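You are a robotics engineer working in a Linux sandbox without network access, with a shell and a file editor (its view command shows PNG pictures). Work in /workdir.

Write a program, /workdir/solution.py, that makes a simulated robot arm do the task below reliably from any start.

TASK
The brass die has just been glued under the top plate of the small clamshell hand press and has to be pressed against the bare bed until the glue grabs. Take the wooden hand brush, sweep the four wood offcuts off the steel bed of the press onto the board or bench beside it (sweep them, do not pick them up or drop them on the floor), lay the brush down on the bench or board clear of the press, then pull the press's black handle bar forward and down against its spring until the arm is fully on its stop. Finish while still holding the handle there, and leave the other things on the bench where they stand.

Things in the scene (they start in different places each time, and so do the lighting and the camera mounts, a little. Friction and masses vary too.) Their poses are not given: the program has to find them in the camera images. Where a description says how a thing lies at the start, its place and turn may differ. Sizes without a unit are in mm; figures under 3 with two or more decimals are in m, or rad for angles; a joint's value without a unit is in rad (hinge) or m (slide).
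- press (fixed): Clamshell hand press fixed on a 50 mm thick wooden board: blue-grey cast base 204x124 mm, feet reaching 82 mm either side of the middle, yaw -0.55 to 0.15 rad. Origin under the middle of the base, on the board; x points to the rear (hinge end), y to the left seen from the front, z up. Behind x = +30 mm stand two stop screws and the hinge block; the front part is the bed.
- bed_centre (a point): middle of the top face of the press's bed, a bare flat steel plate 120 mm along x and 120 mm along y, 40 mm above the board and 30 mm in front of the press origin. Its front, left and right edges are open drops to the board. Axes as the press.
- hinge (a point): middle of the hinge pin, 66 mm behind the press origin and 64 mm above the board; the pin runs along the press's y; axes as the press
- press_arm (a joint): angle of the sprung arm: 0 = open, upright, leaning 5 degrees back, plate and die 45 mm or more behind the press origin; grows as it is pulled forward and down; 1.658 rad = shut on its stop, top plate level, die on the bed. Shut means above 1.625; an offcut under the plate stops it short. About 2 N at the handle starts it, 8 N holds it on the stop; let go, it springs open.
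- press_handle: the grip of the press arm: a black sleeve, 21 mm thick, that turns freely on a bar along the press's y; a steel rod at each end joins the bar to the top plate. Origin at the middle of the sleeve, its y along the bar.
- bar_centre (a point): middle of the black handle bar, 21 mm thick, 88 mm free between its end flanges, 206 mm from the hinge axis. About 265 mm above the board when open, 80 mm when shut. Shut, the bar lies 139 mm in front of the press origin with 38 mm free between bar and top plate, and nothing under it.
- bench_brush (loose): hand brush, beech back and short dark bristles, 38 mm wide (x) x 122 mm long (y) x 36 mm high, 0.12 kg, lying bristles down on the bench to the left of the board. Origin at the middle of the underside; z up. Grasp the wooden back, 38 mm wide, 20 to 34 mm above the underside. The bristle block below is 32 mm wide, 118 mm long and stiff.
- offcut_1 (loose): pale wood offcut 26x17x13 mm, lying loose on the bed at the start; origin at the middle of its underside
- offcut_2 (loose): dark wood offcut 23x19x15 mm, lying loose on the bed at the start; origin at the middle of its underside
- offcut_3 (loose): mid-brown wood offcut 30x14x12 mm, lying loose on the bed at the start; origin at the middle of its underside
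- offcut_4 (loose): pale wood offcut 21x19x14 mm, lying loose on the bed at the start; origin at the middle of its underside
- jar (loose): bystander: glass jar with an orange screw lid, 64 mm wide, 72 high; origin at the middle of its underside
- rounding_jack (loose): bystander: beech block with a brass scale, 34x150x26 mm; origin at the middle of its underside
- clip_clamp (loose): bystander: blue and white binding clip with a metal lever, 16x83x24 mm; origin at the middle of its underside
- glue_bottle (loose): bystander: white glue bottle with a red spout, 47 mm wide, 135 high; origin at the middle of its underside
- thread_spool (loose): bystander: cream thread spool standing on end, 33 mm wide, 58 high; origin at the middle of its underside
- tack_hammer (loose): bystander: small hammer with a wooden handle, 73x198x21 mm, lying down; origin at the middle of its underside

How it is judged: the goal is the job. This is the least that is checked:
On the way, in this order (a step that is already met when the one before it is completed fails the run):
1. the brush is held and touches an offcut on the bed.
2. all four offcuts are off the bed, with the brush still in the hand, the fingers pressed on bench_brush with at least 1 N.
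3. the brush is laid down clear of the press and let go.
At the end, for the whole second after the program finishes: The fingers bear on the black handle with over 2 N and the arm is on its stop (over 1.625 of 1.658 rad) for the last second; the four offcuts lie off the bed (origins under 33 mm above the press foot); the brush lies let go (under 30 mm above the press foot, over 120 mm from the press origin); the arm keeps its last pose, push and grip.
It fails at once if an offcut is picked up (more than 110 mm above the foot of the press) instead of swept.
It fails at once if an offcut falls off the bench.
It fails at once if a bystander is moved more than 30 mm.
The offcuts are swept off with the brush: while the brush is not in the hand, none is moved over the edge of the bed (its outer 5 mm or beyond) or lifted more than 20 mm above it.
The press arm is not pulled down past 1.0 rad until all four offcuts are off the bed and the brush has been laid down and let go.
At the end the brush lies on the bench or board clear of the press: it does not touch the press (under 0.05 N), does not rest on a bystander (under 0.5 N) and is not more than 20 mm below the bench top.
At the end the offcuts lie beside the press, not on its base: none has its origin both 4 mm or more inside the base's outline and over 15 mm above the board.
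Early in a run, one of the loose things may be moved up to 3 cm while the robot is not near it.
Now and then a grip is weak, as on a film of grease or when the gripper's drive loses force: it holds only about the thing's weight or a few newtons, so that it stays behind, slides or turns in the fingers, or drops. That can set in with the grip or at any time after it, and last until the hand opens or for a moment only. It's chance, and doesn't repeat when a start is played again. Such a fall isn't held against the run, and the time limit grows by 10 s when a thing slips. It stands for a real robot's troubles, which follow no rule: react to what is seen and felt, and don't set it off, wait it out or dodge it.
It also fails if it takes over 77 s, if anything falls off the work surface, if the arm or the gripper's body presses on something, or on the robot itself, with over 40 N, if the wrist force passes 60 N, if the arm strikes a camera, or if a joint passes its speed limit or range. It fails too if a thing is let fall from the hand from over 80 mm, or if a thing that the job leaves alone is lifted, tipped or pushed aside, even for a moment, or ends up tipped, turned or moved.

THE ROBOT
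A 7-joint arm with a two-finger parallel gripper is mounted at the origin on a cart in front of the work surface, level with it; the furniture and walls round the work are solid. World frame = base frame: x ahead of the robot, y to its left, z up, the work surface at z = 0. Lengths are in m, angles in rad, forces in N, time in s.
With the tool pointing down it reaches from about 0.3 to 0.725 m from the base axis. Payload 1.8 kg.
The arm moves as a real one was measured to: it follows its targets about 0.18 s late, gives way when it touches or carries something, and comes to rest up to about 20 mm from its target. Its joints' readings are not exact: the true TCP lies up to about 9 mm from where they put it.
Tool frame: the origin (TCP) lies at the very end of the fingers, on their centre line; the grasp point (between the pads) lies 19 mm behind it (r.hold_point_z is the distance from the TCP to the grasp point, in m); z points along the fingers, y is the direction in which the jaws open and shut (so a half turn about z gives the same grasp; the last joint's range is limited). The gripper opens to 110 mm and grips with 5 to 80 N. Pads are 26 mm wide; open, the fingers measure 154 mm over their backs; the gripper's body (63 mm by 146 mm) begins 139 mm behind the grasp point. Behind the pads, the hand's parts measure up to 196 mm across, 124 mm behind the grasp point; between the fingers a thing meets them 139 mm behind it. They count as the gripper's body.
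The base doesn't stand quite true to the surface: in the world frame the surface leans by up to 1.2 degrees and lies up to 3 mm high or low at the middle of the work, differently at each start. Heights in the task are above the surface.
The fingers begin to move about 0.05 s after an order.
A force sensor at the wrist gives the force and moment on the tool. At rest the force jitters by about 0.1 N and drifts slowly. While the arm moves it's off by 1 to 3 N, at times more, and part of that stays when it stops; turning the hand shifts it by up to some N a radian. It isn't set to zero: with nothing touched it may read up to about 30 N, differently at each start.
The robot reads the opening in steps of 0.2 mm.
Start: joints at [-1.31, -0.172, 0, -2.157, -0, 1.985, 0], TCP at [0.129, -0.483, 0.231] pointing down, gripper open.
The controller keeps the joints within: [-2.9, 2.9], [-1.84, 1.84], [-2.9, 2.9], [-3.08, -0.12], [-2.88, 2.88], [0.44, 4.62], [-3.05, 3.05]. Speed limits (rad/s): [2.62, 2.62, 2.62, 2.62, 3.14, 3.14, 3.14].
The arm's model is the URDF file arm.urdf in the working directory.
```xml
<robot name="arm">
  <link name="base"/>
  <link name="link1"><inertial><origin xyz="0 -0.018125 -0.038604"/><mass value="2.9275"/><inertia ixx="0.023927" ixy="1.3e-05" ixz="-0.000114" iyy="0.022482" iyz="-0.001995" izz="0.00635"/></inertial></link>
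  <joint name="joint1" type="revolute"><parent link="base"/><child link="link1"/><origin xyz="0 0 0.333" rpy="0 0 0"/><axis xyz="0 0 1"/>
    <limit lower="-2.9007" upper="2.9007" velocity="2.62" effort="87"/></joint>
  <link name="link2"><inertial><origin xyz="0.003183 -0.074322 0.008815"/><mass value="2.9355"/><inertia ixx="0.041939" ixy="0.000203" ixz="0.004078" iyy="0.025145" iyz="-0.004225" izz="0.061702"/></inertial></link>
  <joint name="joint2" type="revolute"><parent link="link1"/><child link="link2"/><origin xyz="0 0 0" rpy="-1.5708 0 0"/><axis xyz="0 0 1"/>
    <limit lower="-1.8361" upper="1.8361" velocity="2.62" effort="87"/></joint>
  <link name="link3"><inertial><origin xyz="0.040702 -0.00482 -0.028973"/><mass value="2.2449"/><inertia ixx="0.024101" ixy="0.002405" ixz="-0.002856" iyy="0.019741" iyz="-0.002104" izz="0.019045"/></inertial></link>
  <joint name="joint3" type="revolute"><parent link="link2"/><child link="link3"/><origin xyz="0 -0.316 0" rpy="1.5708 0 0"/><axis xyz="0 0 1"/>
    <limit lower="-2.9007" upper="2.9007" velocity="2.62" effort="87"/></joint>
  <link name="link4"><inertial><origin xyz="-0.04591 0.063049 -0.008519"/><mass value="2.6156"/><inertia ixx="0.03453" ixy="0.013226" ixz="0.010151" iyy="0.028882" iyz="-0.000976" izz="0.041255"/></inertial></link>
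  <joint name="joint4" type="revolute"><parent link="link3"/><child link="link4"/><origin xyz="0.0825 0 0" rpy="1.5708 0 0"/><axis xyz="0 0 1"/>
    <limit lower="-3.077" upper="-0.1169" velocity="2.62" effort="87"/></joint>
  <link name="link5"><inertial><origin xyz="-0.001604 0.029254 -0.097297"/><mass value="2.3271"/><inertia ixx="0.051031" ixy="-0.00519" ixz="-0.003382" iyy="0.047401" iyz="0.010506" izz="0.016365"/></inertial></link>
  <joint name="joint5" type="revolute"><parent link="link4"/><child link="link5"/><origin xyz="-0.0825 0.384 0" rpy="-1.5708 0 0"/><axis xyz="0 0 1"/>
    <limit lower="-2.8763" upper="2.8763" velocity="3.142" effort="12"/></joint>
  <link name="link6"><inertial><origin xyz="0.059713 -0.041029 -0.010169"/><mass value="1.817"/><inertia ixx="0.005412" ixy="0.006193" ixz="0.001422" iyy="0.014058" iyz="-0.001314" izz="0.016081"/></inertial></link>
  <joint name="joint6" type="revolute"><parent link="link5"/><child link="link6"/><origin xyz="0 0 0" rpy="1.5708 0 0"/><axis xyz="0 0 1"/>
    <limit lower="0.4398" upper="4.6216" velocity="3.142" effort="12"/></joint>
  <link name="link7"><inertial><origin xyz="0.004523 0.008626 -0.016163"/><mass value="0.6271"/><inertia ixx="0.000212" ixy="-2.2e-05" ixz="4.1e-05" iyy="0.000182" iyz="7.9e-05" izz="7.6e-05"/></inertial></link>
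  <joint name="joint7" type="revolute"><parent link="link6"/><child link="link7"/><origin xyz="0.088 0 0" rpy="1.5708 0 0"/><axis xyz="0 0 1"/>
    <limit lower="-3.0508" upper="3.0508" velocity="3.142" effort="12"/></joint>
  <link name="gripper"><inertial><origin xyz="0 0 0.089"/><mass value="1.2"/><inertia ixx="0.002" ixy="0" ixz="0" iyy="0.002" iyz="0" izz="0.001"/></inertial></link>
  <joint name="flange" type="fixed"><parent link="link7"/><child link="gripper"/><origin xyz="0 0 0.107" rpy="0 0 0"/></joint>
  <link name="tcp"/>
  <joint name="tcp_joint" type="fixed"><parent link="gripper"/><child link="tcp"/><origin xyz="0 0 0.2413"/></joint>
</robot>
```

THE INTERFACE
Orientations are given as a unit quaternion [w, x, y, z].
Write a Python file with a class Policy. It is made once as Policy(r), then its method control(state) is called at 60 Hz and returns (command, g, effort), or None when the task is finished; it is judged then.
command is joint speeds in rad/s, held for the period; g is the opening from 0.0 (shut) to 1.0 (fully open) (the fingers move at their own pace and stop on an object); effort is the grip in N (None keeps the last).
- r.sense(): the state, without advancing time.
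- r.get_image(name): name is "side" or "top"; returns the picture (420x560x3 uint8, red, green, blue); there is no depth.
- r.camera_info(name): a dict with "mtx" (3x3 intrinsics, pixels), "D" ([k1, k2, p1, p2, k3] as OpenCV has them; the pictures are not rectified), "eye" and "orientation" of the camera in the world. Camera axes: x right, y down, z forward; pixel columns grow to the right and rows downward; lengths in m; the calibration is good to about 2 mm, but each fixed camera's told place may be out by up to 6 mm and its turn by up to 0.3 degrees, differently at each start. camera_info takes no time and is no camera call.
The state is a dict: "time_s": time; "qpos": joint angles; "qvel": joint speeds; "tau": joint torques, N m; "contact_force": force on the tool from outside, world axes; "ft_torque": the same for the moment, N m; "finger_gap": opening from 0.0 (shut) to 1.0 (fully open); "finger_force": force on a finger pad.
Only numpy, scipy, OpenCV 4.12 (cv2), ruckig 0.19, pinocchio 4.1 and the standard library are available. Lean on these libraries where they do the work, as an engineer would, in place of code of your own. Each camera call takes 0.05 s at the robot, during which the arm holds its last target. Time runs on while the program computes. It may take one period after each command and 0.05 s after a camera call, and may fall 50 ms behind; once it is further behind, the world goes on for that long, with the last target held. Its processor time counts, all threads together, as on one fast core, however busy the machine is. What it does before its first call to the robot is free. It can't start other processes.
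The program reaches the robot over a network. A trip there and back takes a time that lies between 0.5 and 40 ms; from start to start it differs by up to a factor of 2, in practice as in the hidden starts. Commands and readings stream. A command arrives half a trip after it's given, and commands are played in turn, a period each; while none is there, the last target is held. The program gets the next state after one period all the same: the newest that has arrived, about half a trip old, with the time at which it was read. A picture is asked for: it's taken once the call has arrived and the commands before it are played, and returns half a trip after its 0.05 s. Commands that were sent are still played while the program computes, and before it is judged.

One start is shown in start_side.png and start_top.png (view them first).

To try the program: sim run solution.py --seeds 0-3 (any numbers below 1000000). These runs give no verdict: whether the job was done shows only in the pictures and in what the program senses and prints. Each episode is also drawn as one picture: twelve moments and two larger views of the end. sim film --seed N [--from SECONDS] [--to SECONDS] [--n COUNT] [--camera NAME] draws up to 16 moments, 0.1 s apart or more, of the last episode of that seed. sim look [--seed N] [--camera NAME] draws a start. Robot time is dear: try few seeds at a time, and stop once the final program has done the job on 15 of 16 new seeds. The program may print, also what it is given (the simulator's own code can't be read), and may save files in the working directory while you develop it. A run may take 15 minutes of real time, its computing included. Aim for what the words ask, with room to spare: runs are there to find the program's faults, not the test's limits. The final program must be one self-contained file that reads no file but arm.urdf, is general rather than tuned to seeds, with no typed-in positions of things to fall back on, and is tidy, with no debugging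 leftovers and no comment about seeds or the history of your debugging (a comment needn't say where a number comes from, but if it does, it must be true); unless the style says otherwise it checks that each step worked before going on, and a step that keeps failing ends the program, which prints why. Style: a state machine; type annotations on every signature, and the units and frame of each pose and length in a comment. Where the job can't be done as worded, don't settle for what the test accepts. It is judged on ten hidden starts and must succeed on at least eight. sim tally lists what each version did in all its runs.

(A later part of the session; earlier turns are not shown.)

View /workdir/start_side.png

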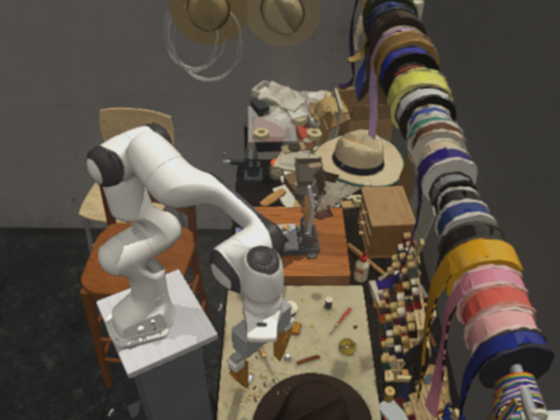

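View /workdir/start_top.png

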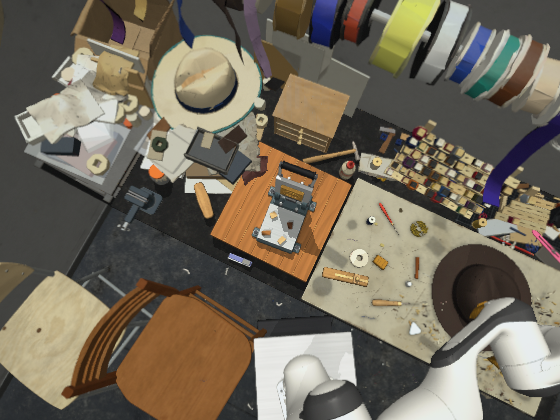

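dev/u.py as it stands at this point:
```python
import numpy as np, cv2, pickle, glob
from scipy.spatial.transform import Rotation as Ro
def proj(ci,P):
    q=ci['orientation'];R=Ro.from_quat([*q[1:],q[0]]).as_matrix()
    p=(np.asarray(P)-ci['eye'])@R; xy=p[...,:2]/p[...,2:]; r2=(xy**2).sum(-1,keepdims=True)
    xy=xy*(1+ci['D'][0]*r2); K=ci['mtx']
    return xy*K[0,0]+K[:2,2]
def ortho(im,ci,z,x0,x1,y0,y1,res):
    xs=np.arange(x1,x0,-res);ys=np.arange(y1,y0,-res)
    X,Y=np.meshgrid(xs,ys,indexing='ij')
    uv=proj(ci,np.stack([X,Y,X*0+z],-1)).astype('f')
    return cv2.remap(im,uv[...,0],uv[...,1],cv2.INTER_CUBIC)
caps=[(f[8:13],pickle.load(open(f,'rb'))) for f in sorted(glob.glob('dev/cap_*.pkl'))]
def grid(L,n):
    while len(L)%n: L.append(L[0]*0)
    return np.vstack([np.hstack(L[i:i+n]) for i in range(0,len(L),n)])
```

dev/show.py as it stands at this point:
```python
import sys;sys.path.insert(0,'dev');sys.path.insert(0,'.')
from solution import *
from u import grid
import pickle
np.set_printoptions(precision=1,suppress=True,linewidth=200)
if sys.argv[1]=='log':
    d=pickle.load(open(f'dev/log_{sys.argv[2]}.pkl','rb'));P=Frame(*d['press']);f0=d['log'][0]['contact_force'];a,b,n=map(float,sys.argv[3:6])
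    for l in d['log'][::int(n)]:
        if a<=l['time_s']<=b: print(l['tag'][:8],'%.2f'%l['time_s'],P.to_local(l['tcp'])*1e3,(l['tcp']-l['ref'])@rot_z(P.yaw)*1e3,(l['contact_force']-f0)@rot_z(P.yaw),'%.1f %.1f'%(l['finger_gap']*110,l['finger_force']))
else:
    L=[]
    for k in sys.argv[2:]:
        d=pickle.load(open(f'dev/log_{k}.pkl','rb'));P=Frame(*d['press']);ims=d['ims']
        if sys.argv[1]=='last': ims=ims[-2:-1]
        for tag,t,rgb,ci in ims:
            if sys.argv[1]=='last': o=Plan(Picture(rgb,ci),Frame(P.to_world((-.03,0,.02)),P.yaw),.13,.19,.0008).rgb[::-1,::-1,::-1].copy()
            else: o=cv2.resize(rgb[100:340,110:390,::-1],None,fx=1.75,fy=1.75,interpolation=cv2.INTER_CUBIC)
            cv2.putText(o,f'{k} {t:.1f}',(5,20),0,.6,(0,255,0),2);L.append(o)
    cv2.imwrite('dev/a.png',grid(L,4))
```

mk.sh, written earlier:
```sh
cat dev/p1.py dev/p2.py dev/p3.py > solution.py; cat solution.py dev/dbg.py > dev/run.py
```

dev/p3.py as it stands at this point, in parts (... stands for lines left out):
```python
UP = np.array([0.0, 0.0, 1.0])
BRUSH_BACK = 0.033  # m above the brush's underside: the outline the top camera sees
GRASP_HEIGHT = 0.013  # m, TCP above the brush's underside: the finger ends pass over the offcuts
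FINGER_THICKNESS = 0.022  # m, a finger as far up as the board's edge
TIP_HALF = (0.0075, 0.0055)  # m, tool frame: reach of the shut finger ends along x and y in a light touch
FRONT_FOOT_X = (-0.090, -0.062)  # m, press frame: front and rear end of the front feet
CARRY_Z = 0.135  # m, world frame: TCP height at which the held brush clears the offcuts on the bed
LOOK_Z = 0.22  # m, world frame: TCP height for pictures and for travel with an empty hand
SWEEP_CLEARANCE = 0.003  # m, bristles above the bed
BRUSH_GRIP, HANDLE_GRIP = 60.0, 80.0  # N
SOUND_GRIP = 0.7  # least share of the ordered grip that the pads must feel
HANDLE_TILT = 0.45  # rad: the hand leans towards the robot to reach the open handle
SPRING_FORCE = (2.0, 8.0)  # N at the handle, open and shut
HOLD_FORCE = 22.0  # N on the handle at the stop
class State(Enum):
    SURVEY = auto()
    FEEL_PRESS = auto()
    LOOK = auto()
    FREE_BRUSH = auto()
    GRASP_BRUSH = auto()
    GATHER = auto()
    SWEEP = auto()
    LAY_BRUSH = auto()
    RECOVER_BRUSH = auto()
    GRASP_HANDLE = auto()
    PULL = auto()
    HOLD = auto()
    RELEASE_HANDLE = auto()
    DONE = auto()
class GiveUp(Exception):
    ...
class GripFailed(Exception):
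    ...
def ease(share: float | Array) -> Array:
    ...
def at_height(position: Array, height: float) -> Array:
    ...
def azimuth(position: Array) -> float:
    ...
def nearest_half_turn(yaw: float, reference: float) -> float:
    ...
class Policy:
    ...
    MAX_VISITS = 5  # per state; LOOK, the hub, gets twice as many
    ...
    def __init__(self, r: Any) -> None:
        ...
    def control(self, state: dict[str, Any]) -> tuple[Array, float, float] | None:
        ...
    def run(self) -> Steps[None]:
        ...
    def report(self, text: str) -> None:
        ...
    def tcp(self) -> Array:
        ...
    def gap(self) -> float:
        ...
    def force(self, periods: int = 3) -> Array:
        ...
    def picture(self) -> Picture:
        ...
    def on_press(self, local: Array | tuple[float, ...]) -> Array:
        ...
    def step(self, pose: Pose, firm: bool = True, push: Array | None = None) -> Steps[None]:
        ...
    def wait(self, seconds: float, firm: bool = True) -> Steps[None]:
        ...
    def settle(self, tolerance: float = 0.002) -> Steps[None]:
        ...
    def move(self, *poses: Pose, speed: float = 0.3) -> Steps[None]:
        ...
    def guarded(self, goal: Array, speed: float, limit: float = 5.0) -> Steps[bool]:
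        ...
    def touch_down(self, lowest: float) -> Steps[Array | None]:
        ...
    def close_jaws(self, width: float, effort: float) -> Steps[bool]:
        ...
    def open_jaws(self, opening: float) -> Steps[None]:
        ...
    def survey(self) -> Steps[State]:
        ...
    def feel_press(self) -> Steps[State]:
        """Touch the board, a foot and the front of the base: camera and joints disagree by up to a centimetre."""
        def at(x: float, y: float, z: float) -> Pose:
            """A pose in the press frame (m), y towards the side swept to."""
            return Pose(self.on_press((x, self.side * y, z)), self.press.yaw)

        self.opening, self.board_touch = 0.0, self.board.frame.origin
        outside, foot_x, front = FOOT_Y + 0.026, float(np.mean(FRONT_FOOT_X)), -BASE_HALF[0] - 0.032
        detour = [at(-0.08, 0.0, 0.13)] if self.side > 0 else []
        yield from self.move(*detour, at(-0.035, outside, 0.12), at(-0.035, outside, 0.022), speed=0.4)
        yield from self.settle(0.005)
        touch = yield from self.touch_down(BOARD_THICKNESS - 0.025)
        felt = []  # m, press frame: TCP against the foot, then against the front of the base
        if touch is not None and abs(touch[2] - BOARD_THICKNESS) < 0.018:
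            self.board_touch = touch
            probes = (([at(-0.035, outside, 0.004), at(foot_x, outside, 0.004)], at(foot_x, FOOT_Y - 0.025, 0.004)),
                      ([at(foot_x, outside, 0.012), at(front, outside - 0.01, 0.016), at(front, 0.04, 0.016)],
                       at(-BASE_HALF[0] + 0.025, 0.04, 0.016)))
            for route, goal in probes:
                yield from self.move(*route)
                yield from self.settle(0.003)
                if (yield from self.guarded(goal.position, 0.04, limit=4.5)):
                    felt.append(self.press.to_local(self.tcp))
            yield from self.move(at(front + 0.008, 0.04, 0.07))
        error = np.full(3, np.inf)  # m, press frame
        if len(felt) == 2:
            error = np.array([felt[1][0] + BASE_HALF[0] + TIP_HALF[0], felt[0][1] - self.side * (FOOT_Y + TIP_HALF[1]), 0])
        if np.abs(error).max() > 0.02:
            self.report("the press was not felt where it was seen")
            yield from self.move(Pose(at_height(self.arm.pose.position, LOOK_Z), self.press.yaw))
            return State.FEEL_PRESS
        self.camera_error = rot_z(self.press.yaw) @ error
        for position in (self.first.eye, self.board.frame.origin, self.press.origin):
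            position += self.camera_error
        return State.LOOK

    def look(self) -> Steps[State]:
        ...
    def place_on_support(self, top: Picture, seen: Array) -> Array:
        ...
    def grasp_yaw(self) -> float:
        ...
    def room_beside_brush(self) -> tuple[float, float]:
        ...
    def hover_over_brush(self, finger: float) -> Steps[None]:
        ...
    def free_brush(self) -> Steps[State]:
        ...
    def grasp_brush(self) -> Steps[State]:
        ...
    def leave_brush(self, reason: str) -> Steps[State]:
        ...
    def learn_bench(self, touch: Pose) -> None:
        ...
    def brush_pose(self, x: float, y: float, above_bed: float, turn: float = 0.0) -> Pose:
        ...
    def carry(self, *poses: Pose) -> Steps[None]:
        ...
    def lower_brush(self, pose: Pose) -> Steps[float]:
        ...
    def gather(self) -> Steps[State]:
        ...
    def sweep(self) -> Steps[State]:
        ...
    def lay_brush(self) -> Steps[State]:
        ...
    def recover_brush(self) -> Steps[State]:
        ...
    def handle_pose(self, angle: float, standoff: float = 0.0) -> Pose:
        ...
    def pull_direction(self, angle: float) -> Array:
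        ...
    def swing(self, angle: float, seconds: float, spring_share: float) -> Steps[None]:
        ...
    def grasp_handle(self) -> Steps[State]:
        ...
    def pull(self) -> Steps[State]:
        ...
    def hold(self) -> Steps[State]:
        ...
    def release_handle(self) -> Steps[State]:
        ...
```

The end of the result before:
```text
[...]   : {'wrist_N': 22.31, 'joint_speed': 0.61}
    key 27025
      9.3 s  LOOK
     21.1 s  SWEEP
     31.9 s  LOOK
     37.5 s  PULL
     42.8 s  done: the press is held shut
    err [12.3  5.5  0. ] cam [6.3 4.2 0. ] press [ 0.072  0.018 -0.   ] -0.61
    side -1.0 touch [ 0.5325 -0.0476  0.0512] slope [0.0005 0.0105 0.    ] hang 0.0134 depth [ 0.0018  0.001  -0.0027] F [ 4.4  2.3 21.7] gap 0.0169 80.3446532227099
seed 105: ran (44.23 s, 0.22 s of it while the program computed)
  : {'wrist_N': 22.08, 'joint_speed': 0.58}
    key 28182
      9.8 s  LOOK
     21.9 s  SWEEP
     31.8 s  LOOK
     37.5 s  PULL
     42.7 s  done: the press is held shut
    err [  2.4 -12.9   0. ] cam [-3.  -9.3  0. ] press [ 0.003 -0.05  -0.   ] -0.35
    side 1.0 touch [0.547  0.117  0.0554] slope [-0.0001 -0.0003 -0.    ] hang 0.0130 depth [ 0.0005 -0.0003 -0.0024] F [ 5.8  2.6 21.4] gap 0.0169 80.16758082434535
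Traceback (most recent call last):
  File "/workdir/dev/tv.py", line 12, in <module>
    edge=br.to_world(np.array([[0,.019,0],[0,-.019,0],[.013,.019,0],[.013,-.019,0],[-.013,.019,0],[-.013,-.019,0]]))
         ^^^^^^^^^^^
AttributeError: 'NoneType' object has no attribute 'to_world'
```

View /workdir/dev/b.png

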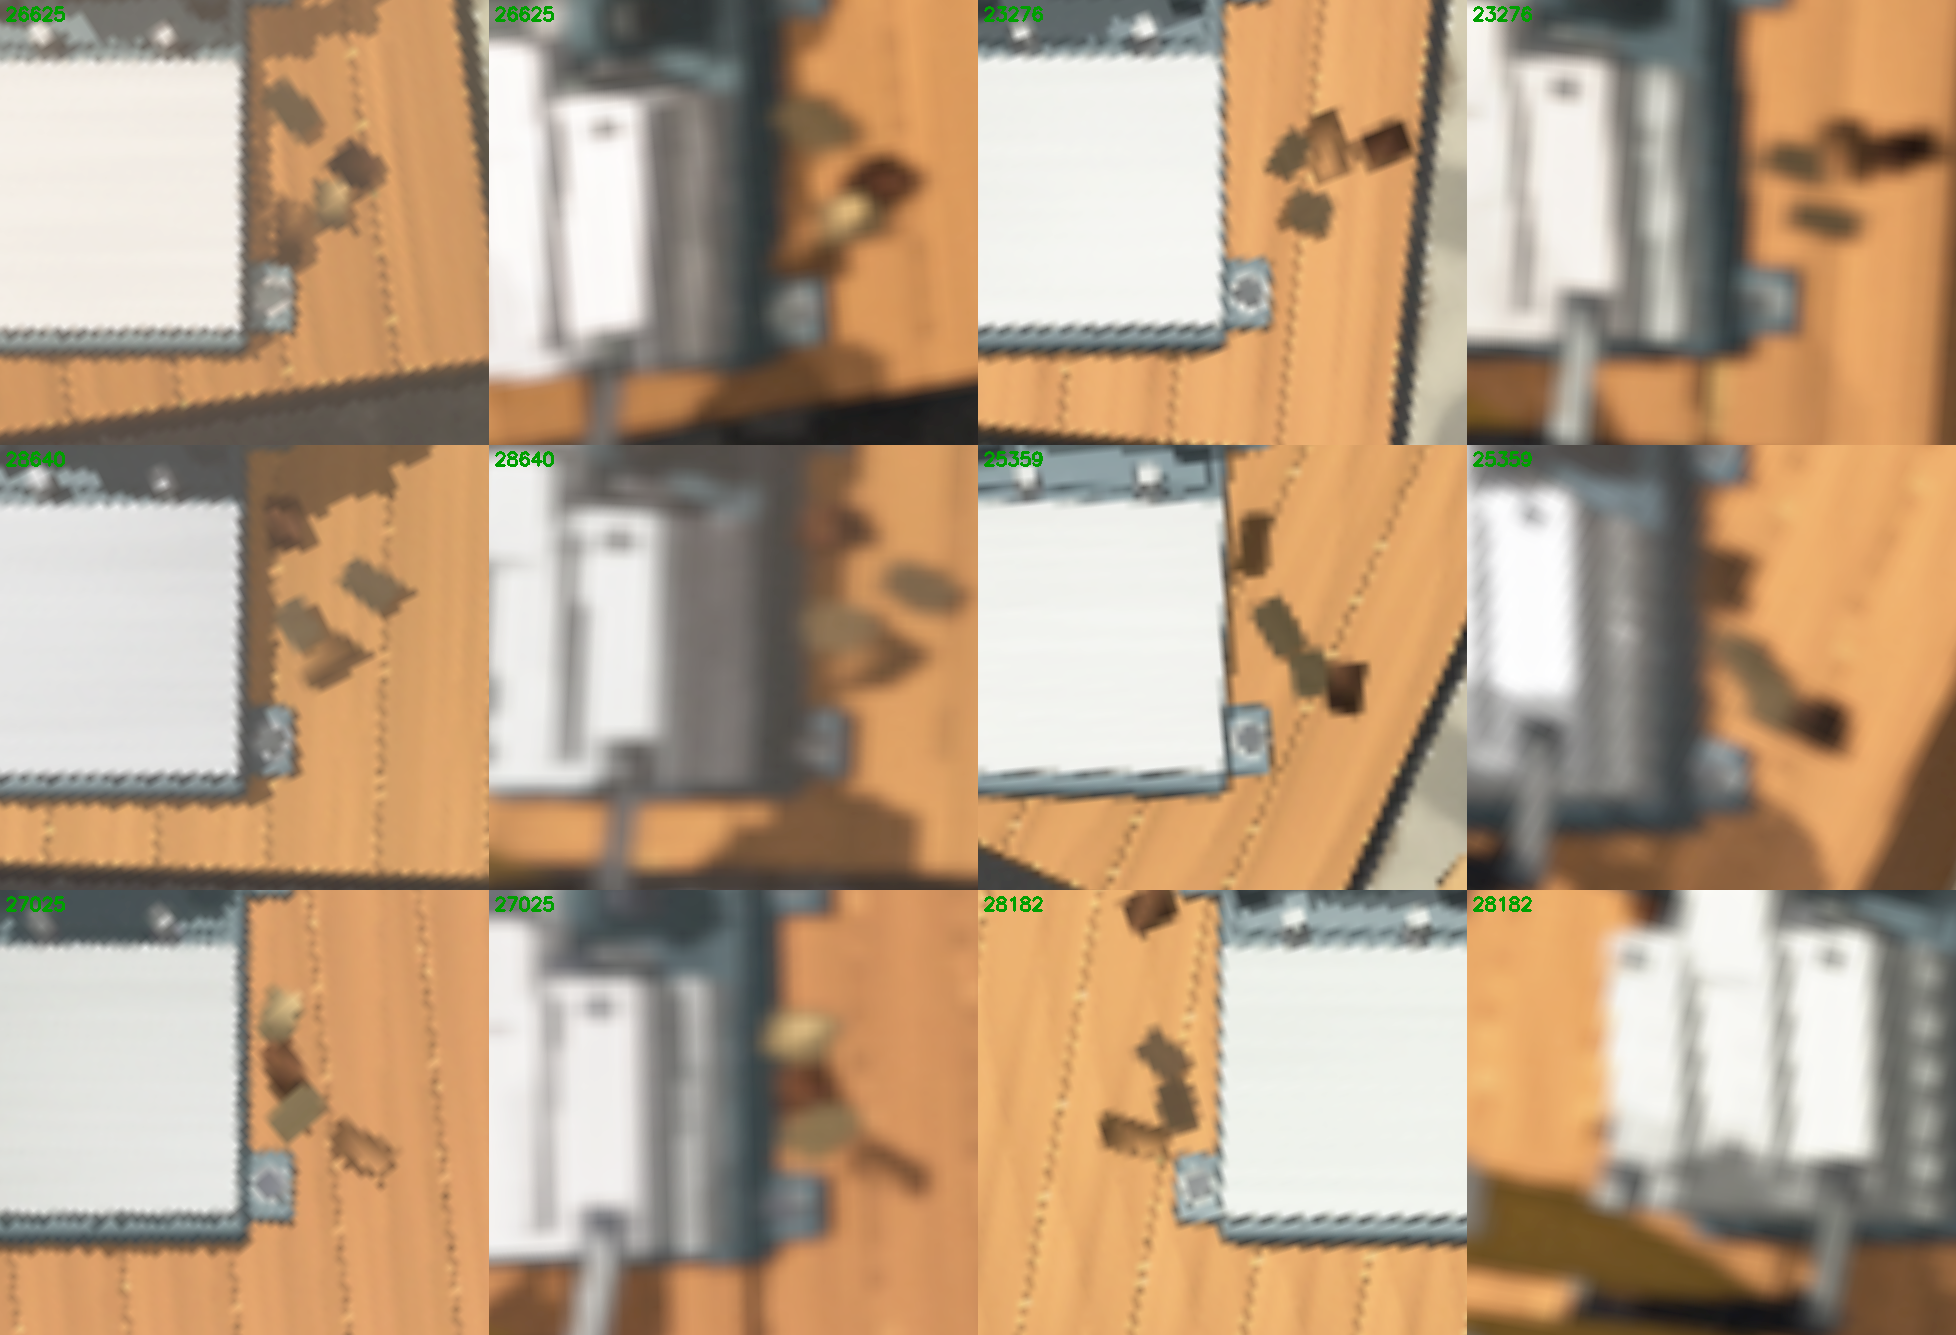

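```bash
cd /workdir; python3 - <<'E'
import sys;sys.path.insert(0,'.');sys.path.insert(0,'dev')
from solution import *
from u import caps
for k,d in caps:
    t=Picture(*d['top']);b=find_board(t);p=find_press(t,b);h=at_height(b.frame.to_world((-b.half[0]/2,b.half[1]+.1,0)),.033);br=find_brush(t,t,b,h,.038)
    print(k,(br.origin-h).round(3)[:2],len(find_offcuts(t,p)),end=' | ')
E
echo; python3 dev/show.py log 23276 34.5 41 20; awk 'length>120{print FILENAME": "FNR}' solution.py; sed -n '/^# -* task/,$p' solution.py
```

```text
24242 [-0.021  0.029] 416 | 24374 [-0.071  0.051] 457 | 24706 [-0.045 -0.024] 446 | 25281 [-0.008 -0.004] 410 | 25582 [-0.042  0.018] 430 | 25815 [-0.05   0.011] 425 | 26196 [-0.09   0.042] 438 | 26686 [-0.033  0.003] 433 | 26851 [-0.028  0.037] 454 | 27536 [-0.073  0.029] 445 | 28171 [-0.045  0.062] 435 | 28683 [-0.055  0.045] 406 | 29070 [-0.018  0.015] 482 | 29858 [-0.046  0.047] 416 | 30049 [-0.042  0.08 ] 422 | 30544 [-0.04  -0.018] 469 | 
GRASP_HA 34.62 [103.2   0.9 251.6] [-0.5  0.9 -0.2] [ 0.7 -2.1  0.7] 64.1 0.0
GRASP_HA 34.95 [103.4   0.9 251.9] [-0.2  0.9  0.1] [ 2.5 -1.1 -1.1] 16.9 80.0
PULL 35.28 [103.7   0.8 251.9] [-3.   0.8  0.6] [ 3.3 -0.2 -1.1] 16.9 80.0
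PULL 35.62 [103.1   0.9 251.9] [-0.7  0.9  0.1] [ 2.9 -0.9 -0.2] 16.9 80.0
PULL 35.95 [ 91.6   0.9 253.2] [ 1.6  0.9 -0.2] [ 2.6 -1.8 -0.5] 16.9 80.0
PULL 36.28 [ 62.7   0.8 253.3] [ 1.3  0.8 -0.4] [ 3.8 -1.8 -1.1] 16.9 80.0
PULL 36.62 [ 21.2   0.5 246.3] [ 2.2  0.5 -0.5] [ 3.3 -0.4  0.6] 16.9 80.0
PULL 36.95 [-28.3   0.1 225.8] [ 2.3  0.1 -0.7] [ 5.9 -1.8  1.5] 16.9 80.0
PULL 37.28 [-74.   -0.3 192.5] [ 2.9 -0.3  0.1] [ 4.9 -0.9  3. ] 16.9 80.0
PULL 37.62 [-108.3   -0.5  151.9] [ 2.4 -0.5  1.3] [4.7 0.1 4.4] 16.9 80.0
PULL 37.95 [-128.1   -0.3  112.1] [ 1.1 -0.3  1.3] [ 1.6 -0.9  7.2] 16.9 80.0
PULL 38.28 [-136.3   -0.    83. ] [ 0.3 -0.   1.1] [ 1.2 -0.8  7.5] 16.9 80.0
PULL 38.62 [-138.7    0.1   67.7] [0.  0.1 1. ] [-1.   0.5  7.8] 16.9 80.0
PULL 38.95 [-139.     0.1   64.4] [-0.   0.1  1.4] [-1.7  0.5  8.3] 16.9 80.0
HOLD 39.28 [-139.3   -0.1   63.9] [-0.3 -0.1  1. ] [1.4 2.3 8. ] 16.9 80.0
HOLD 39.62 [-140.3   -0.2   54.8] [-1.3 -0.2 -8.1] [4.4 5.4 7.8] 16.9 80.0
HOLD 39.95 [-140.6   -0.3   53.3] [-1.6 -0.3 -9.5] [ 3.4  3.7 17.5] 16.9 80.0
HOLD 40.28 [-140.8   -0.4   52.9] [ -1.8  -0.4 -10. ] [ 4.6  4.3 20.5] 16.9 80.0
solution.py: 664
solution.py: 719
# ------------------------------------------------------------------------------------ task

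UP = np.array([0.0, 0.0, 1.0])
BRUSH_BACK = 0.033  # m above the brush's underside: the outline the top camera sees
GRASP_HEIGHT = 0.013  # m, TCP above the brush's underside: the finger ends pass over the offcuts
FINGER_THICKNESS = 0.022  # m, a finger as far up as the board's edge
TIP_HALF = (0.0075, 0.0055)  # m, tool frame: reach of the shut finger ends along x and y in a light touch
FRONT_FOOT_X = (-0.090, -0.062)  # m, press frame: front and rear end of the front feet
CARRY_Z = 0.135  # m, world frame: TCP height at which the held brush clears the offcuts on the bed
LOOK_Z = 0.22  # m, world frame: TCP height for pictures and for travel with an empty hand
SWEEP_CLEARANCE = 0.003  # m, bristles above the bed
BRUSH_GRIP, HANDLE_GRIP = 60.0, 80.0  # N
SOUND_GRIP = 0.7  # least share of the ordered grip that the pads must feel
HANDLE_TILT = 0.45  # rad: the hand leans towards the robot to reach the open handle
SPRING_FORCE = (2.0, 8.0)  # N at the handle, open and shut
HOLD_FORCE = 22.0  # N on the handle at the stop


class State(Enum):
    SURVEY = auto()
    FEEL_PRESS = auto()
    LOOK = auto()
    FREE_BRUSH = auto()
    GRASP_BRUSH = auto()
    GATHER = auto()
    SWEEP = auto()
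    LAY_BRUSH = auto()
    RECOVER_BRUSH = auto()
    GRASP_HANDLE = auto()
    PULL = auto()
    HOLD = auto()
    RELEASE_HANDLE = auto()
    DONE = auto()


class GiveUp(Exception):
    """The job cannot be finished."""


class GripFailed(Exception):
    """The held thing has slipped, or the grip has gone slack."""


type Steps[T] = Generator[Array, None, T]  # yields joint speeds (rad/s), one per period


def ease(share: float | Array) -> Array:
    """Minimum-jerk progress from 0 to 1."""
    share = np.clip(share, 0.0, 1.0)
    return share ** 3 * (10 - 15 * share + 6 * share ** 2)


def at_height(position: Array, height: float) -> Array:
    """A position (m, world frame) with another z (m)."""
    return np.r_[position[:2], height]


def azimuth(position: Array) -> float:
    """Heading (rad) of a position (m, world frame) from the robot's base."""
    return float(np.arctan2(position[1], position[0]))


def nearest_half_turn(yaw: float, reference: float) -> float:
    """Of yaw + k half turns, the one nearest the reference (rad)."""
    return reference + (yaw - reference + np.pi / 2) % np.pi - np.pi / 2


class Policy:
    """A state machine. Each state is a generator of joint speeds that returns the next state."""
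    MAX_VISITS = 5  # per state; LOOK, the hub, gets twice as many

    # Found by SURVEY.
    first: Picture
    board: Board
    press: Frame
    side: float  # 1 to sweep to the left of the press, -1 to the right
    # Kept up to date by LOOK.
    brush: Frame  # middle of the brush's back
    offcuts: Array  # m, press frame: points (x, y) covered by wood on the bed

    def __init__(self, r: Any) -> None:
        self.robot = r
        self.arm = Arm()
        self.sensed: dict[str, Any] = {}
        self.forces: deque[Array] = deque(maxlen=15)  # N, world frame, newest last
        self.opening, self.effort = JAW_SPAN, BRUSH_GRIP  # m, N
        self.held: tuple[float, float] | None = None  # least gap (m) and pad force (N) of a sound grip
        self.doubts = 0  # periods in a row that the grip has seemed unsound
        self.board_touch = np.zeros(3)  # m, world frame: TCP reading with the finger ends on the board
        self.camera_error = np.zeros(3)  # m, world frame: where a thing is felt, less where it is seen
        self.slope = np.zeros(3)  # rise of a level surface in the arm's readings, per m of x and y
        self.brush_hint = np.zeros(3)  # m, world frame: where to search for the brush
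        self.rest: Pose | None = None  # finger ends on the bench where the brush is to be laid
        self.hang = GRASP_HEIGHT  # m, TCP above the underside of the held brush
        self.laid = False
        self.blocked_grasps = 0  # in a row
        self.lift = 0.0  # m, extra height of the strokes, raised when the brush catches
        self.press_angle = 0.0  # rad, where the hand is on the handle's arc
        self.force_zero = np.zeros(3)  # N, world frame: wrist reading before the handle is gripped
        self.steps = self.run()

    def control(self, state: dict[str, Any]) -> tuple[Array, float, float] | None:
        self.sensed = state
        self.forces.append(np.asarray(state["contact_force"]))
        command = next(self.steps, None)
        return None if command is None else (command, self.opening / JAW_SPAN, self.effort)

    def run(self) -> Steps[None]:
        handlers: dict[State, Callable[[], Steps[State]]] = {
            State.SURVEY: self.survey, State.FEEL_PRESS: self.feel_press, State.LOOK: self.look,
            State.FREE_BRUSH: self.free_brush, State.GRASP_BRUSH: self.grasp_brush, State.GATHER: self.gather,
            State.SWEEP: self.sweep, State.LAY_BRUSH: self.lay_brush, State.RECOVER_BRUSH: self.recover_brush,
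            State.GRASP_HANDLE: self.grasp_handle, State.PULL: self.pull, State.HOLD: self.hold,
            State.RELEASE_HANDLE: self.release_handle,
        }
        self.arm.start(np.asarray(self.sensed["qpos"]))
        visits = dict.fromkeys(State, 0)
        state = State.SURVEY
        while state is not State.DONE:
            visits[state] += 1
            try:
                if visits[state] > self.MAX_VISITS * (2 if state is State.LOOK else 1):
                    raise GiveUp("this step keeps having to be repeated")
                self.report(state.name)
                state = yield from handlers[state]()
            except GripFailed as trouble:
                self.report(str(trouble))
                state = State.RELEASE_HANDLE if state in (State.PULL, State.HOLD) else State.RECOVER_BRUSH
            except GiveUp as reason:
                self.report(f"giving up in {state.name}: {reason}")
                return
        self.report("done: the press is held shut")

    # ---- senses

    def report(self, text: str) -> None:
        print(f"{self.sensed['time_s']:5.1f} s  {text}")

    @property
    def tcp(self) -> Array:
        """Measured TCP position (m, world frame)."""
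        return self.arm.placement(np.asarray(self.sensed["qpos"])).translation

    @property
    def gap(self) -> float:
        """Jaw opening (m)."""
        return self.sensed["finger_gap"] * JAW_SPAN

    def force(self, periods: int = 3) -> Array:
        """Wrist force (N, world frame, not zeroed), averaged over the last periods."""
        return np.mean(list(self.forces)[-periods:], axis=0)

    def picture(self) -> Picture:
        picture = Picture(self.robot.get_image("top"), self.robot.camera_info("top"))
        picture.eye += self.camera_error
        return picture

    def on_press(self, local: Array | tuple[float, ...]) -> Array:
        """A point (m, press frame) in the world frame, its height corrected by what the fingers felt."""
        point = self.press.to_world(local)
        return point + UP * (self.board_touch[2] - BOARD_THICKNESS + self.slope @ (point - self.board_touch))

    # ---- motions

    def step(self, pose: Pose, firm: bool = True, push: Array | None = None) -> Steps[None]:
        """One period towards a pose, exerting a force push (N, world frame); stops if the grip has failed."""
        yield self.arm.follow(pose, np.asarray(self.sensed["qpos"]), firm, np.zeros(3) if push is None else push)
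        if self.held is not None:
            least_gap, least_force = self.held
            self.doubts = self.doubts + 1 if self.gap < least_gap or self.sensed["finger_force"] < least_force else 0
            if self.doubts >= 4:
                self.held = None
                raise GripFailed(f"grip failed: gap {self.gap * 1000:.1f} mm, pads {self.sensed['finger_force']:.1f} N")

    def wait(self, seconds: float, firm: bool = True) -> Steps[None]:
        for _ in range(round(seconds / DT)):
            yield from self.step(self.arm.pose, firm)

    def settle(self, tolerance: float = 0.002) -> Steps[None]:
        """Wait, a second at most, until the TCP has stayed within a tolerance (m) of its goal."""
        calm = 0
        for _ in range(60):
            yield from self.step(self.arm.pose)
            calm = calm + 1 if np.linalg.norm(self.tcp - self.arm.pose.position) < tolerance else 0
            if calm >= 8:
                return

    def move(self, *poses: Pose, speed: float = 0.3) -> Steps[None]:
        """Pass through poses on straight legs with rounded corners; speed (m/s) is a long leg's mean.

        If the grip fails, the leg under way is finished first: a jolt would fling the thing out.
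        """
        start = self.arm.pose.vector
        legs = np.diff([start] + [pose.vector for pose in poses], axis=0)
        lengths = np.linalg.norm(legs[:, :3], axis=1)
        durations = np.max([np.sqrt(lengths * 2.6 / speed), lengths / speed, np.abs(legs[:, 3:]).max(1) / 1.0], axis=0)
        durations = np.maximum(durations, 0.3)
        overlaps = 0.3 * np.minimum(durations[:-1], durations[1:])
        begins = np.r_[0.0, np.cumsum(durations[:-1] - overlaps)]
        time, failure = 0.0, None
        while time < begins[-1] + durations[-1]:
            time += DT
            vector = start + ease((time - begins) / durations) @ legs
            try:
                yield from self.step(Pose(vector[:3], *vector[3:]))
            except GripFailed as trouble:
                failure, begun = trouble, begins < time
                legs, begins, durations = legs[begun], begins[begun], durations[begun]
        if failure is not None:
            raise failure

    def guarded(self, goal: Array, speed: float, limit: float = 5.0) -> Steps[bool]:
        """Go straight to a position (m, world frame) at a speed (m/s); True if stopped by a force over limit (N)."""
        start, zero = self.arm.pose, self.force(8)
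        way = goal - start.position
        cruise, ramp = np.linalg.norm(way) / speed, 0.25  # s
        trims = deque([self.arm.trim.copy()], maxlen=20)
        share = 0.0
        for time in np.arange(DT / 2, cruise + ramp + Arm.DELAY * DT, DT):
            share += (np.clip(time / ramp, 0, 1) - np.clip((time - cruise) / ramp, 0, 1)) * DT / cruise
            yield from self.step(start.shifted(way * min(share, 1.0)))
            trims.append(self.arm.trim.copy())
            if (zero - self.force()) @ way > limit * np.linalg.norm(way):
                self.arm.restart(self.tcp, trims[0])
                return True
        return False

    def touch_down(self, lowest: float) -> Steps[Array | None]:
        """Lower the hand until it bears on something: the TCP there (m, world frame), or None at z = lowest."""
        touched = yield from self.guarded(at_height(self.arm.pose.position, lowest), 0.05, limit=6.0)
        return self.tcp if touched else None

    def close_jaws(self, width: float, effort: float) -> Steps[bool]:
        """Grip with an effort (N); True, and the grip is watched, if a thing of about this width (m) is held."""
        for _ in range(3):
            self.opening, self.effort = 0.0, effort
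            gaps: deque[float] = deque(maxlen=15)
            for _ in range(90):
                yield from self.step(self.arm.pose, firm=False)
                gaps.append(self.gap)
                if len(gaps) == gaps.maxlen and np.ptp(gaps) < 0.0005:
                    break
            if abs(self.gap - width) > 0.010:
                return False
            if self.sensed["finger_force"] > SOUND_GRIP * effort:
                self.held, self.doubts = (self.gap - 0.005, SOUND_GRIP * effort), 0
                return True
            self.report(f"weak grip of {self.sensed['finger_force']:.1f} N: gripping again")
            yield from self.open_jaws(width + 0.016)
        return False

    def open_jaws(self, opening: float) -> Steps[None]:
        """Let go, opening to a width (m)."""
        self.held, self.opening = None, opening
        for _ in range(45):
            yield from self.step(self.arm.pose, firm=False)
            if self.gap > opening - 0.003:
                return

    # ---- states: finding things

    def survey(self) -> Steps[State]:
        """Find the board and the press, and pick the side of the bed to sweep towards."""
        yield from self.wait(0.05)
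        self.first = self.picture()
        board = find_board(self.first)
        press = None if board is None else find_press(self.first, board)
        if board is None or press is None:
            self.report("the press is not to be seen")
            return State.SURVEY
        self.board, self.press = board, press
        self.brush_hint = board.frame.to_world((-board.half[0] / 2, board.half[1] + 0.1, 0.0))
        brush = find_brush(self.first, self.first, board, at_height(self.brush_hint, BRUSH_BACK), BRUSH_WIDTH)
        if brush is None:
            self.report("the brush is not to be seen")
            return State.SURVEY
        self.brush, self.brush_hint = brush, brush.origin
        # To the right, away from the brush, unless the offcuts would have too little board to land on.
< truncated lines 300-379 >
...h.yaw, self.press.yaw + np.pi / 4)

    def room_beside_brush(self) -> tuple[float, float]:
        """Free width (m) to the right and left of the brush's middle, up to the board's edge or the press."""
        steps = np.arange(0, 0.07, 0.002)
        rooms = []
        for sign in (-1, 1):
            flank = self.brush.to_world([[(x, sign * (BRUSH_WIDTH / 2 + y), 0) for x in (-0.014, 0.014)] for y in steps])
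            blocked = (np.abs(self.press.to_local(flank)[..., :2]) < BASE_HALF).all(-1)
            blocked &= self.brush.origin[2] < BOARD_THICKNESS + BED_Z
            if self.brush.origin[2] < BOARD_THICKNESS:
                blocked |= self.board.inset(flank) > 0
            rooms.append(float(np.min(steps[blocked.any(1)], initial=steps[-1])))
        return rooms[0], rooms[1]

    def hover_over_brush(self, finger: float) -> Steps[None]:
        """Bring the open jaws over the brush, sharing tight room between the two sides of a finger this thick (m)."""
        right, left = np.clip((np.array(self.room_beside_brush()) - finger) / 2, 0.002, 0.016)
        search = (0.0, 0.006, -0.006, 0.012, -0.012)[self.blocked_grasps % 5]
        spot = self.brush.to_world((0, (left - right) / 2 + search, 0))
        self.opening = BRUSH_WIDTH + right + left
        height = self.brush.origin[2] + 0.05
        yield from self.move(Pose(at_height(spot, max(height + 0.02, CARRY_Z)), self.grasp_yaw()),
                             Pose(at_height(spot, height), self.grasp_yaw()))
        yield from self.settle(0.003)

    def free_brush(self) -> Steps[State]:
        """The brush lies too close to something for a full grasp: pinch the top of its back and draw it away."""
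        right, left = self.room_beside_brush()
        yield from self.hover_over_brush(0.6 * FINGER_THICKNESS)
        yield from self.touch_down(self.brush.origin[2] - 0.014 + self.board_touch[2] - BOARD_THICKNESS)
        if not (yield from self.close_jaws(BRUSH_WIDTH, BRUSH_GRIP / 2)):
            self.blocked_grasps += 1
            return (yield from self.leave_brush("the brush is not in the fingers"))
        away = np.sign(left - right) * (0.05 - min(left, right)) * heading(self.brush.yaw + np.pi / 2)
        self.held = None  # the brush stays on its support, and the next look shows where it got to
        yield from self.move(self.arm.pose.shifted(away + 0.002 * UP), speed=0.1)
        return (yield from self.leave_brush("the brush has been drawn clear"))

    def grasp_brush(self) -> Steps[State]:
        """Straddle the brush, feel for what it lies on, rise to the height of its back and grip."""
        support = self.brush.origin[2] - BRUSH_BACK
        yield from self.hover_over_brush(FINGER_THICKNESS)
        for _ in range(3):
            aim = self.arm.pose
            touch = yield from self.touch_down(support - 0.022)
            if touch is None or touch[2] > support + 0.021:
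                self.blocked_grasps += 1
                return (yield from self.leave_brush("the fingers did not get down beside the brush"))
            pushed_aside = at_height(touch - aim.position, 0.0)
            yield from self.move(Pose(touch + GRASP_HEIGHT * UP + 0.5 * pushed_aside, aim.yaw))
            yield from self.settle(0.0015)
            if np.linalg.norm(pushed_aside) < 0.0025:  # more means a finger's sloping back met an edge
                break
        if not (yield from self.close_jaws(BRUSH_WIDTH, BRUSH_GRIP)):
            return (yield from self.leave_brush("the brush is not in the fingers"))
        self.hang, self.laid, self.blocked_grasps = self.tcp[2] - touch[2], False, 0
        if self.rest is None:
            self.learn_bench(Pose(touch, aim.yaw))
        if not len(self.offcuts):
            return State.LAY_BRUSH
        return State.GATHER if self.offcuts[:, 0].min() < FRONT_FOOT_X[1] - 0.004 else State.SWEEP

    def leave_brush(self, reason: str) -> Steps[State]:
        self.report(reason)
        yield from self.open_jaws(max(self.opening, BRUSH_WIDTH + 0.008))
        yield from self.move(Pose(at_height(self.arm.pose.position, self.brush.origin[2] + 0.08), self.arm.pose.yaw))
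        return State.LOOK

    def learn_bench(self, touch: Pose) -> None:
        """Use the first touch of the bench for the slope of the work, and as the place to lay the brush."""
        span = at_height(touch.position - self.board_touch, 0.0)
        rise = touch.position[2] - (self.board_touch[2] - BOARD_THICKNESS)
        self.slope = np.clip(rise / np.linalg.norm(span), -0.03, 0.03) * span / np.linalg.norm(span)
        outline = Frame(touch.position, touch.yaw).to_world(rectangle_outline(BRUSH_LENGTH, BRUSH_WIDTH + 0.03)[0])
        shortfall = max(0.0, 0.025 + self.board.inset(outline).max())
        self.rest = touch.shifted(shortfall * heading(self.board.frame.yaw + np.pi / 2))

    def brush_pose(self, x: float, y: float, above_bed: float, turn: float = 0.0) -> Pose:
        """The pose for the middle of the brush's underside (m, press frame), turned (rad) from the press's x."""
        return Pose(self.on_press((x, y, BED_Z + above_bed + self.hang)), self.press.yaw + turn)

    def carry(self, *poses: Pose) -> Steps[None]:
        """Lift the brush and take it through poses. Clutter stands by the board, so it crosses the bed's front."""
        now = self.arm.pose
        gate = self.brush_pose(BED_X - BED_HALF, BED_HALF, 0.03)
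        route = [Pose(at_height(now.position, gate.position[2]), now.yaw), *poses]
        here, there = (self.press.to_local(pose.position) for pose in (now, poses[0]))
        if (here[1] > 0.12) != (there[1] > 0.12) and max(here[0], there[0]) > BED_X - BED_HALF:
            route.insert(1, Pose(gate.position, poses[0].yaw if here[1] > 0.12 else now.yaw))
        yield from self.move(*route, speed=0.28)

    def lower_brush(self, pose: Pose) -> Steps[float]:
        """Lower the brush to the start of a stroke; returns how far (m) above it something stopped it, else 0."""
        yield from self.settle(0.003)
        if (yield from self.guarded(pose.position, 0.06)) and self.tcp[2] - pose.position[2] > 0.003:
            return self.tcp[2] - pose.position[2]
        yield from self.settle(0.0015)
        return 0.0

    def gather(self) -> Steps[State]:
        """Push the offcuts back from the front of the bed. Falling on a foot, they would bounce off the bench."""
        y = float(np.clip(self.offcuts[:, 1].min() + self.offcuts[:, 1].max(), -0.01, 0.01)) / 2
        begin = self.offcuts[:, 0].min() - BRISTLE_WIDTH / 2 - 0.012
        end = FRONT_FOOT_X[1] - BRISTLE_WIDTH / 2 + 0.002
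        for _ in range(3):
            height = SWEEP_CLEARANCE + self.lift
            yield from self.carry(self.brush_pose(begin, y, 0.03, np.pi / 2))
            if (yield from self.lower_brush(self.brush_pose(begin, y, height, np.pi / 2))):
                self.report("the brush came down on something")
                begin -= 0.008
            elif (yield from self.guarded(self.brush_pose(end, y, height, np.pi / 2).position, 0.05, limit=6.0)):
                self.report("the brush caught on the bed")
                self.lift += 0.003
            else:
                yield from self.move(self.brush_pose(end - 0.005, y, height + 0.003, np.pi / 2))
                self.offcuts[:, 0] = np.maximum(self.offcuts[:, 0], FRONT_FOOT_X[1])
                return State.SWEEP
        return State.LAY_BRUSH

    def sweep(self) -> Steps[State]:
        """One stroke across the bed, the brush's rear end just clear of the stop screws."""
        x = BED_X + BED_HALF - 0.003 - BRISTLE_LENGTH / 2
        side, margin = self.side, 0.010  # m, between the bristles and the first offcut
        for _ in range(4):
            height = SWEEP_CLEARANCE + self.lift
            begin = side * ((side * self.offcuts[:, 1]).min() - BRISTLE_WIDTH / 2 - margin)
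            yield from self.carry(self.brush_pose(x, begin, 0.03))
            short = yield from self.lower_brush(self.brush_pose(x, begin, height))
            if short > 0.016:  # higher than any offcut
                self.report("there is clutter over the start of the stroke")
                side, margin = (side, 0.003) if margin > 0.003 else (-side, 0.010)
            elif short:
                self.report("the brush came down on an offcut")
                margin += 0.008
            else:
                end = side * (BED_HALF - BRISTLE_WIDTH / 2 + 0.016)
                caught = yield from self.guarded(self.brush_pose(x, end, height).position, 0.11, limit=7.0)
                reached = side * self.press.to_local(self.tcp)[1]
                if not caught or reached > BED_HALF - BRISTLE_WIDTH / 2:
                    break
                self.report("the brush caught on the press")
                if reached < -BED_HALF - 0.005:
                    self.lift += 0.003
                else:
                    x -= 0.005
        return State.LAY_BRUSH

    def lay_brush(self) -> Steps[State]:
        """Set the brush down on the bench where it was taken from, and let go once it bears."""
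        assert self.rest is not None
        rest, yaw = self.rest.position, nearest_half_turn(self.rest.yaw, self.press.yaw + np.pi / 4)
        over, low = Pose(at_height(rest, CARRY_Z - 0.015), yaw), Pose(rest + (self.hang + 0.035) * UP, yaw)
        if np.linalg.norm((self.arm.pose.position - rest)[:2]) > 0.03:
            yield from self.carry(over, low)
        else:
            yield from self.move(low)
        yield from self.settle(0.005)
        touch = yield from self.touch_down(rest[2] - 0.01)
        if touch is None:
            raise GiveUp("no bench under the brush")
        yield from self.open_jaws(BRUSH_WIDTH + 0.018)
        self.laid = touch[2] < rest[2] + self.hang + 0.02
        self.brush, self.brush_hint = Frame(touch, yaw), touch
        yield from self.move(over)
        return State.LOOK

    def recover_brush(self) -> Steps[State]:
        """After a slip: set the brush down for a fresh grip if it is still between the fingers, else go and find it."""
        self.brush_hint = self.tcp
        yield from self.wait(0.3)
        if self.gap > BRUSH_WIDTH / 2:
            self.held, self.doubts = (BRUSH_WIDTH / 2, 0.0), 0
            return State.LAY_BRUSH
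        yield from self.move(Pose(at_height(self.arm.pose.position, LOOK_Z - 0.04), self.arm.pose.yaw))
        return State.LOOK

    # ---- states: the handle

    def handle_pose(self, angle: float, standoff: float = 0.0) -> Pose:
        """The pose that holds the bar at a press angle (rad), or stands off from it (m) along the fingers."""
        bar = HINGE + pin.rpy.rpyToMatrix(0.0, SHUT_ANGLE - angle, 0.0) @ (BAR_SHUT - HINGE)
        tilt = -HANDLE_TILT * (1 - float(ease(angle / SHUT_ANGLE)))
        pose = Pose(self.on_press(bar), self.press.yaw + np.pi / 2, tilt)
        return pose.shifted((self.robot.hold_point_z - 0.003 - standoff) * pose.rotation[:, 2])

    def pull_direction(self, angle: float) -> Array:
        """The way (unit vector, world frame) the bar moves as the press shuts, at a press angle (rad)."""
        radial = pin.rpy.rpyToMatrix(0.0, SHUT_ANGLE - angle, 0.0) @ (BAR_SHUT - HINGE)
        return rot_z(self.press.yaw) @ np.cross(radial, (0, 1, 0)) / np.linalg.norm(radial)

    def swing(self, angle: float, seconds: float, spring_share: float) -> Steps[None]:
        """Lead the bar along its arc to a press angle (rad), giving way to it and bearing a share of its spring."""
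        start = self.press_angle
        for share in np.arange(DT, seconds + DT, DT) / seconds:
            self.press_angle = start + (angle - start) * float(ease(share))
            spring = np.interp(self.press_angle, (0, SHUT_ANGLE), SPRING_FORCE)
            push = spring_share * spring * self.pull_direction(self.press_angle)
            yield from self.step(self.handle_pose(self.press_angle), firm=False, push=push)

    def grasp_handle(self) -> Steps[State]:
        """Come down on the raised bar with a finger before it and a finger behind it, and grip."""
        self.opening, self.press_angle = 0.064, 0.0
        ready, grasp = self.handle_pose(0.0, standoff=0.05), self.handle_pose(0.015)
        route = [ready]
        if np.linalg.norm(self.tcp - ready.position) > 0.03:
            route.insert(0, Pose(self.on_press((0.0, 0.04, 0.33)), ready.yaw, ready.tilt))
        yield from self.move(*route, speed=0.35)
        yield from self.settle(0.004)
        blocked = yield from self.guarded(grasp.position, 0.06, limit=6.0)
        if blocked and np.linalg.norm(self.tcp - grasp.position) > 0.008:
            self.report("the fingers did not get round the handle")
        else:
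            yield from self.settle(0.003)
            self.force_zero = self.force(8)
            if (yield from self.close_jaws(BAR_THICKNESS, HANDLE_GRIP)):
                return State.PULL
        yield from self.open_jaws(0.064)
        yield from self.move(ready)
        return State.GRASP_HANDLE

    def pull(self) -> Steps[State]:
        """Swing the handle forward and down."""
        yield from self.swing(SHUT_ANGLE, 3.8, spring_share=1.0)
        return State.HOLD

    def hold(self) -> Steps[State]:
        """Lean on the handle. On the stop it stands still, at the right height, under far more than the spring."""
        pose, direction = self.handle_pose(SHUT_ANGLE), self.pull_direction(SHUT_ANGLE)
        push = SPRING_FORCE[1]
        depths: deque[float] = deque(maxlen=45)  # m past the shut position while bearing hard
        for _ in range(round(4.0 / DT)):
            yield from self.step(pose, firm=False, push=push * direction)
            load = (self.force_zero - self.force()) @ direction
            push += DT * np.clip(3.0 * (HOLD_FORCE - load), -25, 25)
            depth = (self.tcp - pose.position) @ direction
            if depth > 0.02:
                raise GripFailed("the handle slides in the fingers")
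            depths.append(depth)
            if load < 0.75 * HOLD_FORCE:
                depths.clear()
            elif len(depths) == depths.maxlen and np.ptp(depths) < 0.001 and depth > -0.012:
                return State.DONE
        self.report("the press arm does not come to rest on its stop")
        return State.RELEASE_HANDLE

    def release_handle(self) -> Steps[State]:
        """Guide the handle back up between loosened fingers, ready for a fresh grip."""
        caged = self.gap > BAR_THICKNESS / 2
        self.held = None
        if caged:
            self.opening = BAR_THICKNESS + 0.008
            yield from self.swing(0.0, 0.8 + 1.3 * self.press_angle, spring_share=0.0)
            yield from self.open_jaws(0.064)
            yield from self.move(self.handle_pose(0.0, standoff=0.05))
        else:
            yield from self.move(self.handle_pose(self.press_angle, standoff=0.08))
        return State.GRASP_HANDLE
```

```bash
cd /workdir; python3 - <<'E'
def rep(a,b):
    global s
    assert s.count(a)==1,a
    s=s.replace(a,b)
s=open('dev/p3.py').read()
rep("def wait(self, seconds: float, firm: bool = True)","def wait(self, seconds: float)")
rep("self.step(self.arm.pose, firm)","self.step(self.arm.pose)")
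rep("        durations = np.max([np.sqrt(lengths * 2.6 / speed), lengths / speed, np.abs(legs[:, 3:]).max(1) / 1.0], axis=0)\n        durations = np.maximum(durations, 0.3)\n",
"        turning = np.abs(legs[:, 3:]).max(1) / TURN_SPEED\n        gentle = np.sqrt(2.6 * lengths / speed)  # s: bounds the acceleration on short legs\n        durations = np.maximum(np.max([lengths / speed, turning, gentle], axis=0), 0.3)\n")
rep("BRUSH_GRIP, HANDLE_GRIP =","TURN_SPEED = 1.0  # rad/s, mean speed of the hand's turns\nBRUSH_GRIP, HANDLE_GRIP =")
rep("""            error = np.array([felt[1][0] + BASE_HALF[0] + TIP_HALF[0], felt[0][1] - self.side * (FOOT_Y + TIP_HALF[1]), 0])
""","""            error = np.array([felt[1][0] + BASE_HALF[0] + TIP_HALF[0],
                              felt[0][1] - self.side * (FOOT_Y + TIP_HALF[1]), 0.0])
""")
rep("""            flank = self.brush.to_world([[(x, sign * (BRUSH_WIDTH / 2 + y), 0) for x in (-0.014, 0.014)] for y in steps])
""","""            flank = self.brush.to_world([[(x, sign * (BRUSH_WIDTH / 2 + y), 0) for x in (-0.014, 0.014)]
                                         for y in steps])  # m, world frame: under a finger's two edges
""")
rep("if depth > 0.02:","if depth > 0.024:")
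rep("""        outside, foot_x, front = FOOT_Y""","""        # m, press frame: y clear of the feet, x of the front foot, x clear of the base
        outside, foot_x, front = FOOT_Y""")
rep("""        begin = self.offcuts[:, 0].min() - BRISTLE_WIDTH / 2 - 0.012
""","""        begin = self.offcuts[:, 0].min() - BRISTLE_WIDTH / 2 - 0.012  # m, press frame, as are y and end
""")
rep("0.003 - BRISTLE_LENGTH / 2\n","0.003 - BRISTLE_LENGTH / 2  # m, press frame, as are begin and end (along y)\n")
rep("""        rest, yaw = self.rest.position""","""        # Positions in m, world frame.
        rest, yaw = self.rest.position""")
open('dev/p3.py','w').write(s)
E
sh dev/mk.sh; awk 'length>120' solution.py; grep -n -i -e seed -e 'print(' solution.py; python3 - <<'E'
import ast
for n in ast.walk(ast.parse(open('/workdir/solution.py').read())):
    if isinstance(n,ast.FunctionDef) and (n.returns is None or any(a.annotation is None and a.arg!='self' for a in n.args.args)): print('unannotated',n.name)
E
rm -f dev/out_*; seq 200 207 | xargs -P4 -I{} sh -c "sim run solution.py --seeds {} > dev/out_{} 2>&1"; for f in dev/out_*; do grep -v -e '^1 run' -e printed: -E -e ' s  [A-Z_]+$' $f | sed 's/peaks (.*limit)//'; done; sim film --seed 200 --from 32 --to 32.1 --n 1 --camera top; python3 -c "
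import cv2,glob;print([cv2.imread(f).shape for f in glob.glob('pics/part_*_200.png')])"
```

```text
492:        print(f"{self.sensed['time_s']:5.1f} s  {text}")
seed 200: ran (42.26 s, 0.13 s of it while the program computed)
  : {'wrist_N': 22.19, 'joint_speed': 0.68}
     41.0 s  done: the press is held shut
seed 200 drawn, picture: /workdir/pics/film_44_200.png
seed 201: ran (42.31 s, 0.17 s of it while the program computed)
  : {'wrist_N': 22.94, 'joint_speed': 0.64}
     41.0 s  done: the press is held shut
seed 201 drawn, picture: /workdir/pics/film_43_201.png
seed 202: ran (42.11 s, 0.19 s of it while the program computed)
  : {'wrist_N': 22.26, 'joint_speed': 0.64}
     40.8 s  done: the press is held shut
seed 202 drawn, picture: /workdir/pics/film_42_202.png
seed 203: ran (55.16 s, 0.18 s of it while the program computed)
  : {'wrist_N': 26.12, 'joint_speed': 0.65}
     25.1 s  the brush caught on the press
     53.9 s  done: the press is held shut
seed 203 drawn, picture: /workdir/pics/film_45_203.png
seed 204: ran (37.32 s, 0.22 s of it while the program computed)
  : {'wrist_N': 14.41, 'joint_speed': 0.53}
     13.7 s  the fingers did not get down beside the brush
     19.0 s  the fingers did not get down beside the brush
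     23.7 s  the fingers did not get down beside the brush
     29.2 s  the fingers did not get down beside the brush
     33.9 s  the fingers did not get down beside the brush
     36.0 s  giving up in GRASP_BRUSH: this step keeps having to be repeated
seed 204 drawn, picture: /workdir/pics/film_46_204.png
seed 205: ran (41.71 s, 0.28 s of it while the program computed)
  : {'wrist_N': 22.4, 'joint_speed': 0.61}
     40.4 s  done: the press is held shut
seed 205 drawn, picture: /workdir/pics/film_47_205.png
seed 206: ran (42.75 s, 0.25 s of it while the program computed)
  : {'wrist_N': 22.26, 'joint_speed': 0.68}
     41.4 s  done: the press is held shut
seed 206 drawn, picture: /workdir/pics/film_48_206.png
seed 207: ran (42.5 s, 0.16 s of it while the program computed)
  : {'wrist_N': 22.17, 'joint_speed': 0.63}
     41.2 s  done: the press is held shut
seed 207 drawn, picture: /workdir/pics/film_49_207.png
picture: /workdir/pics/part_2_200.png
[(450, 1200, 3)]
```

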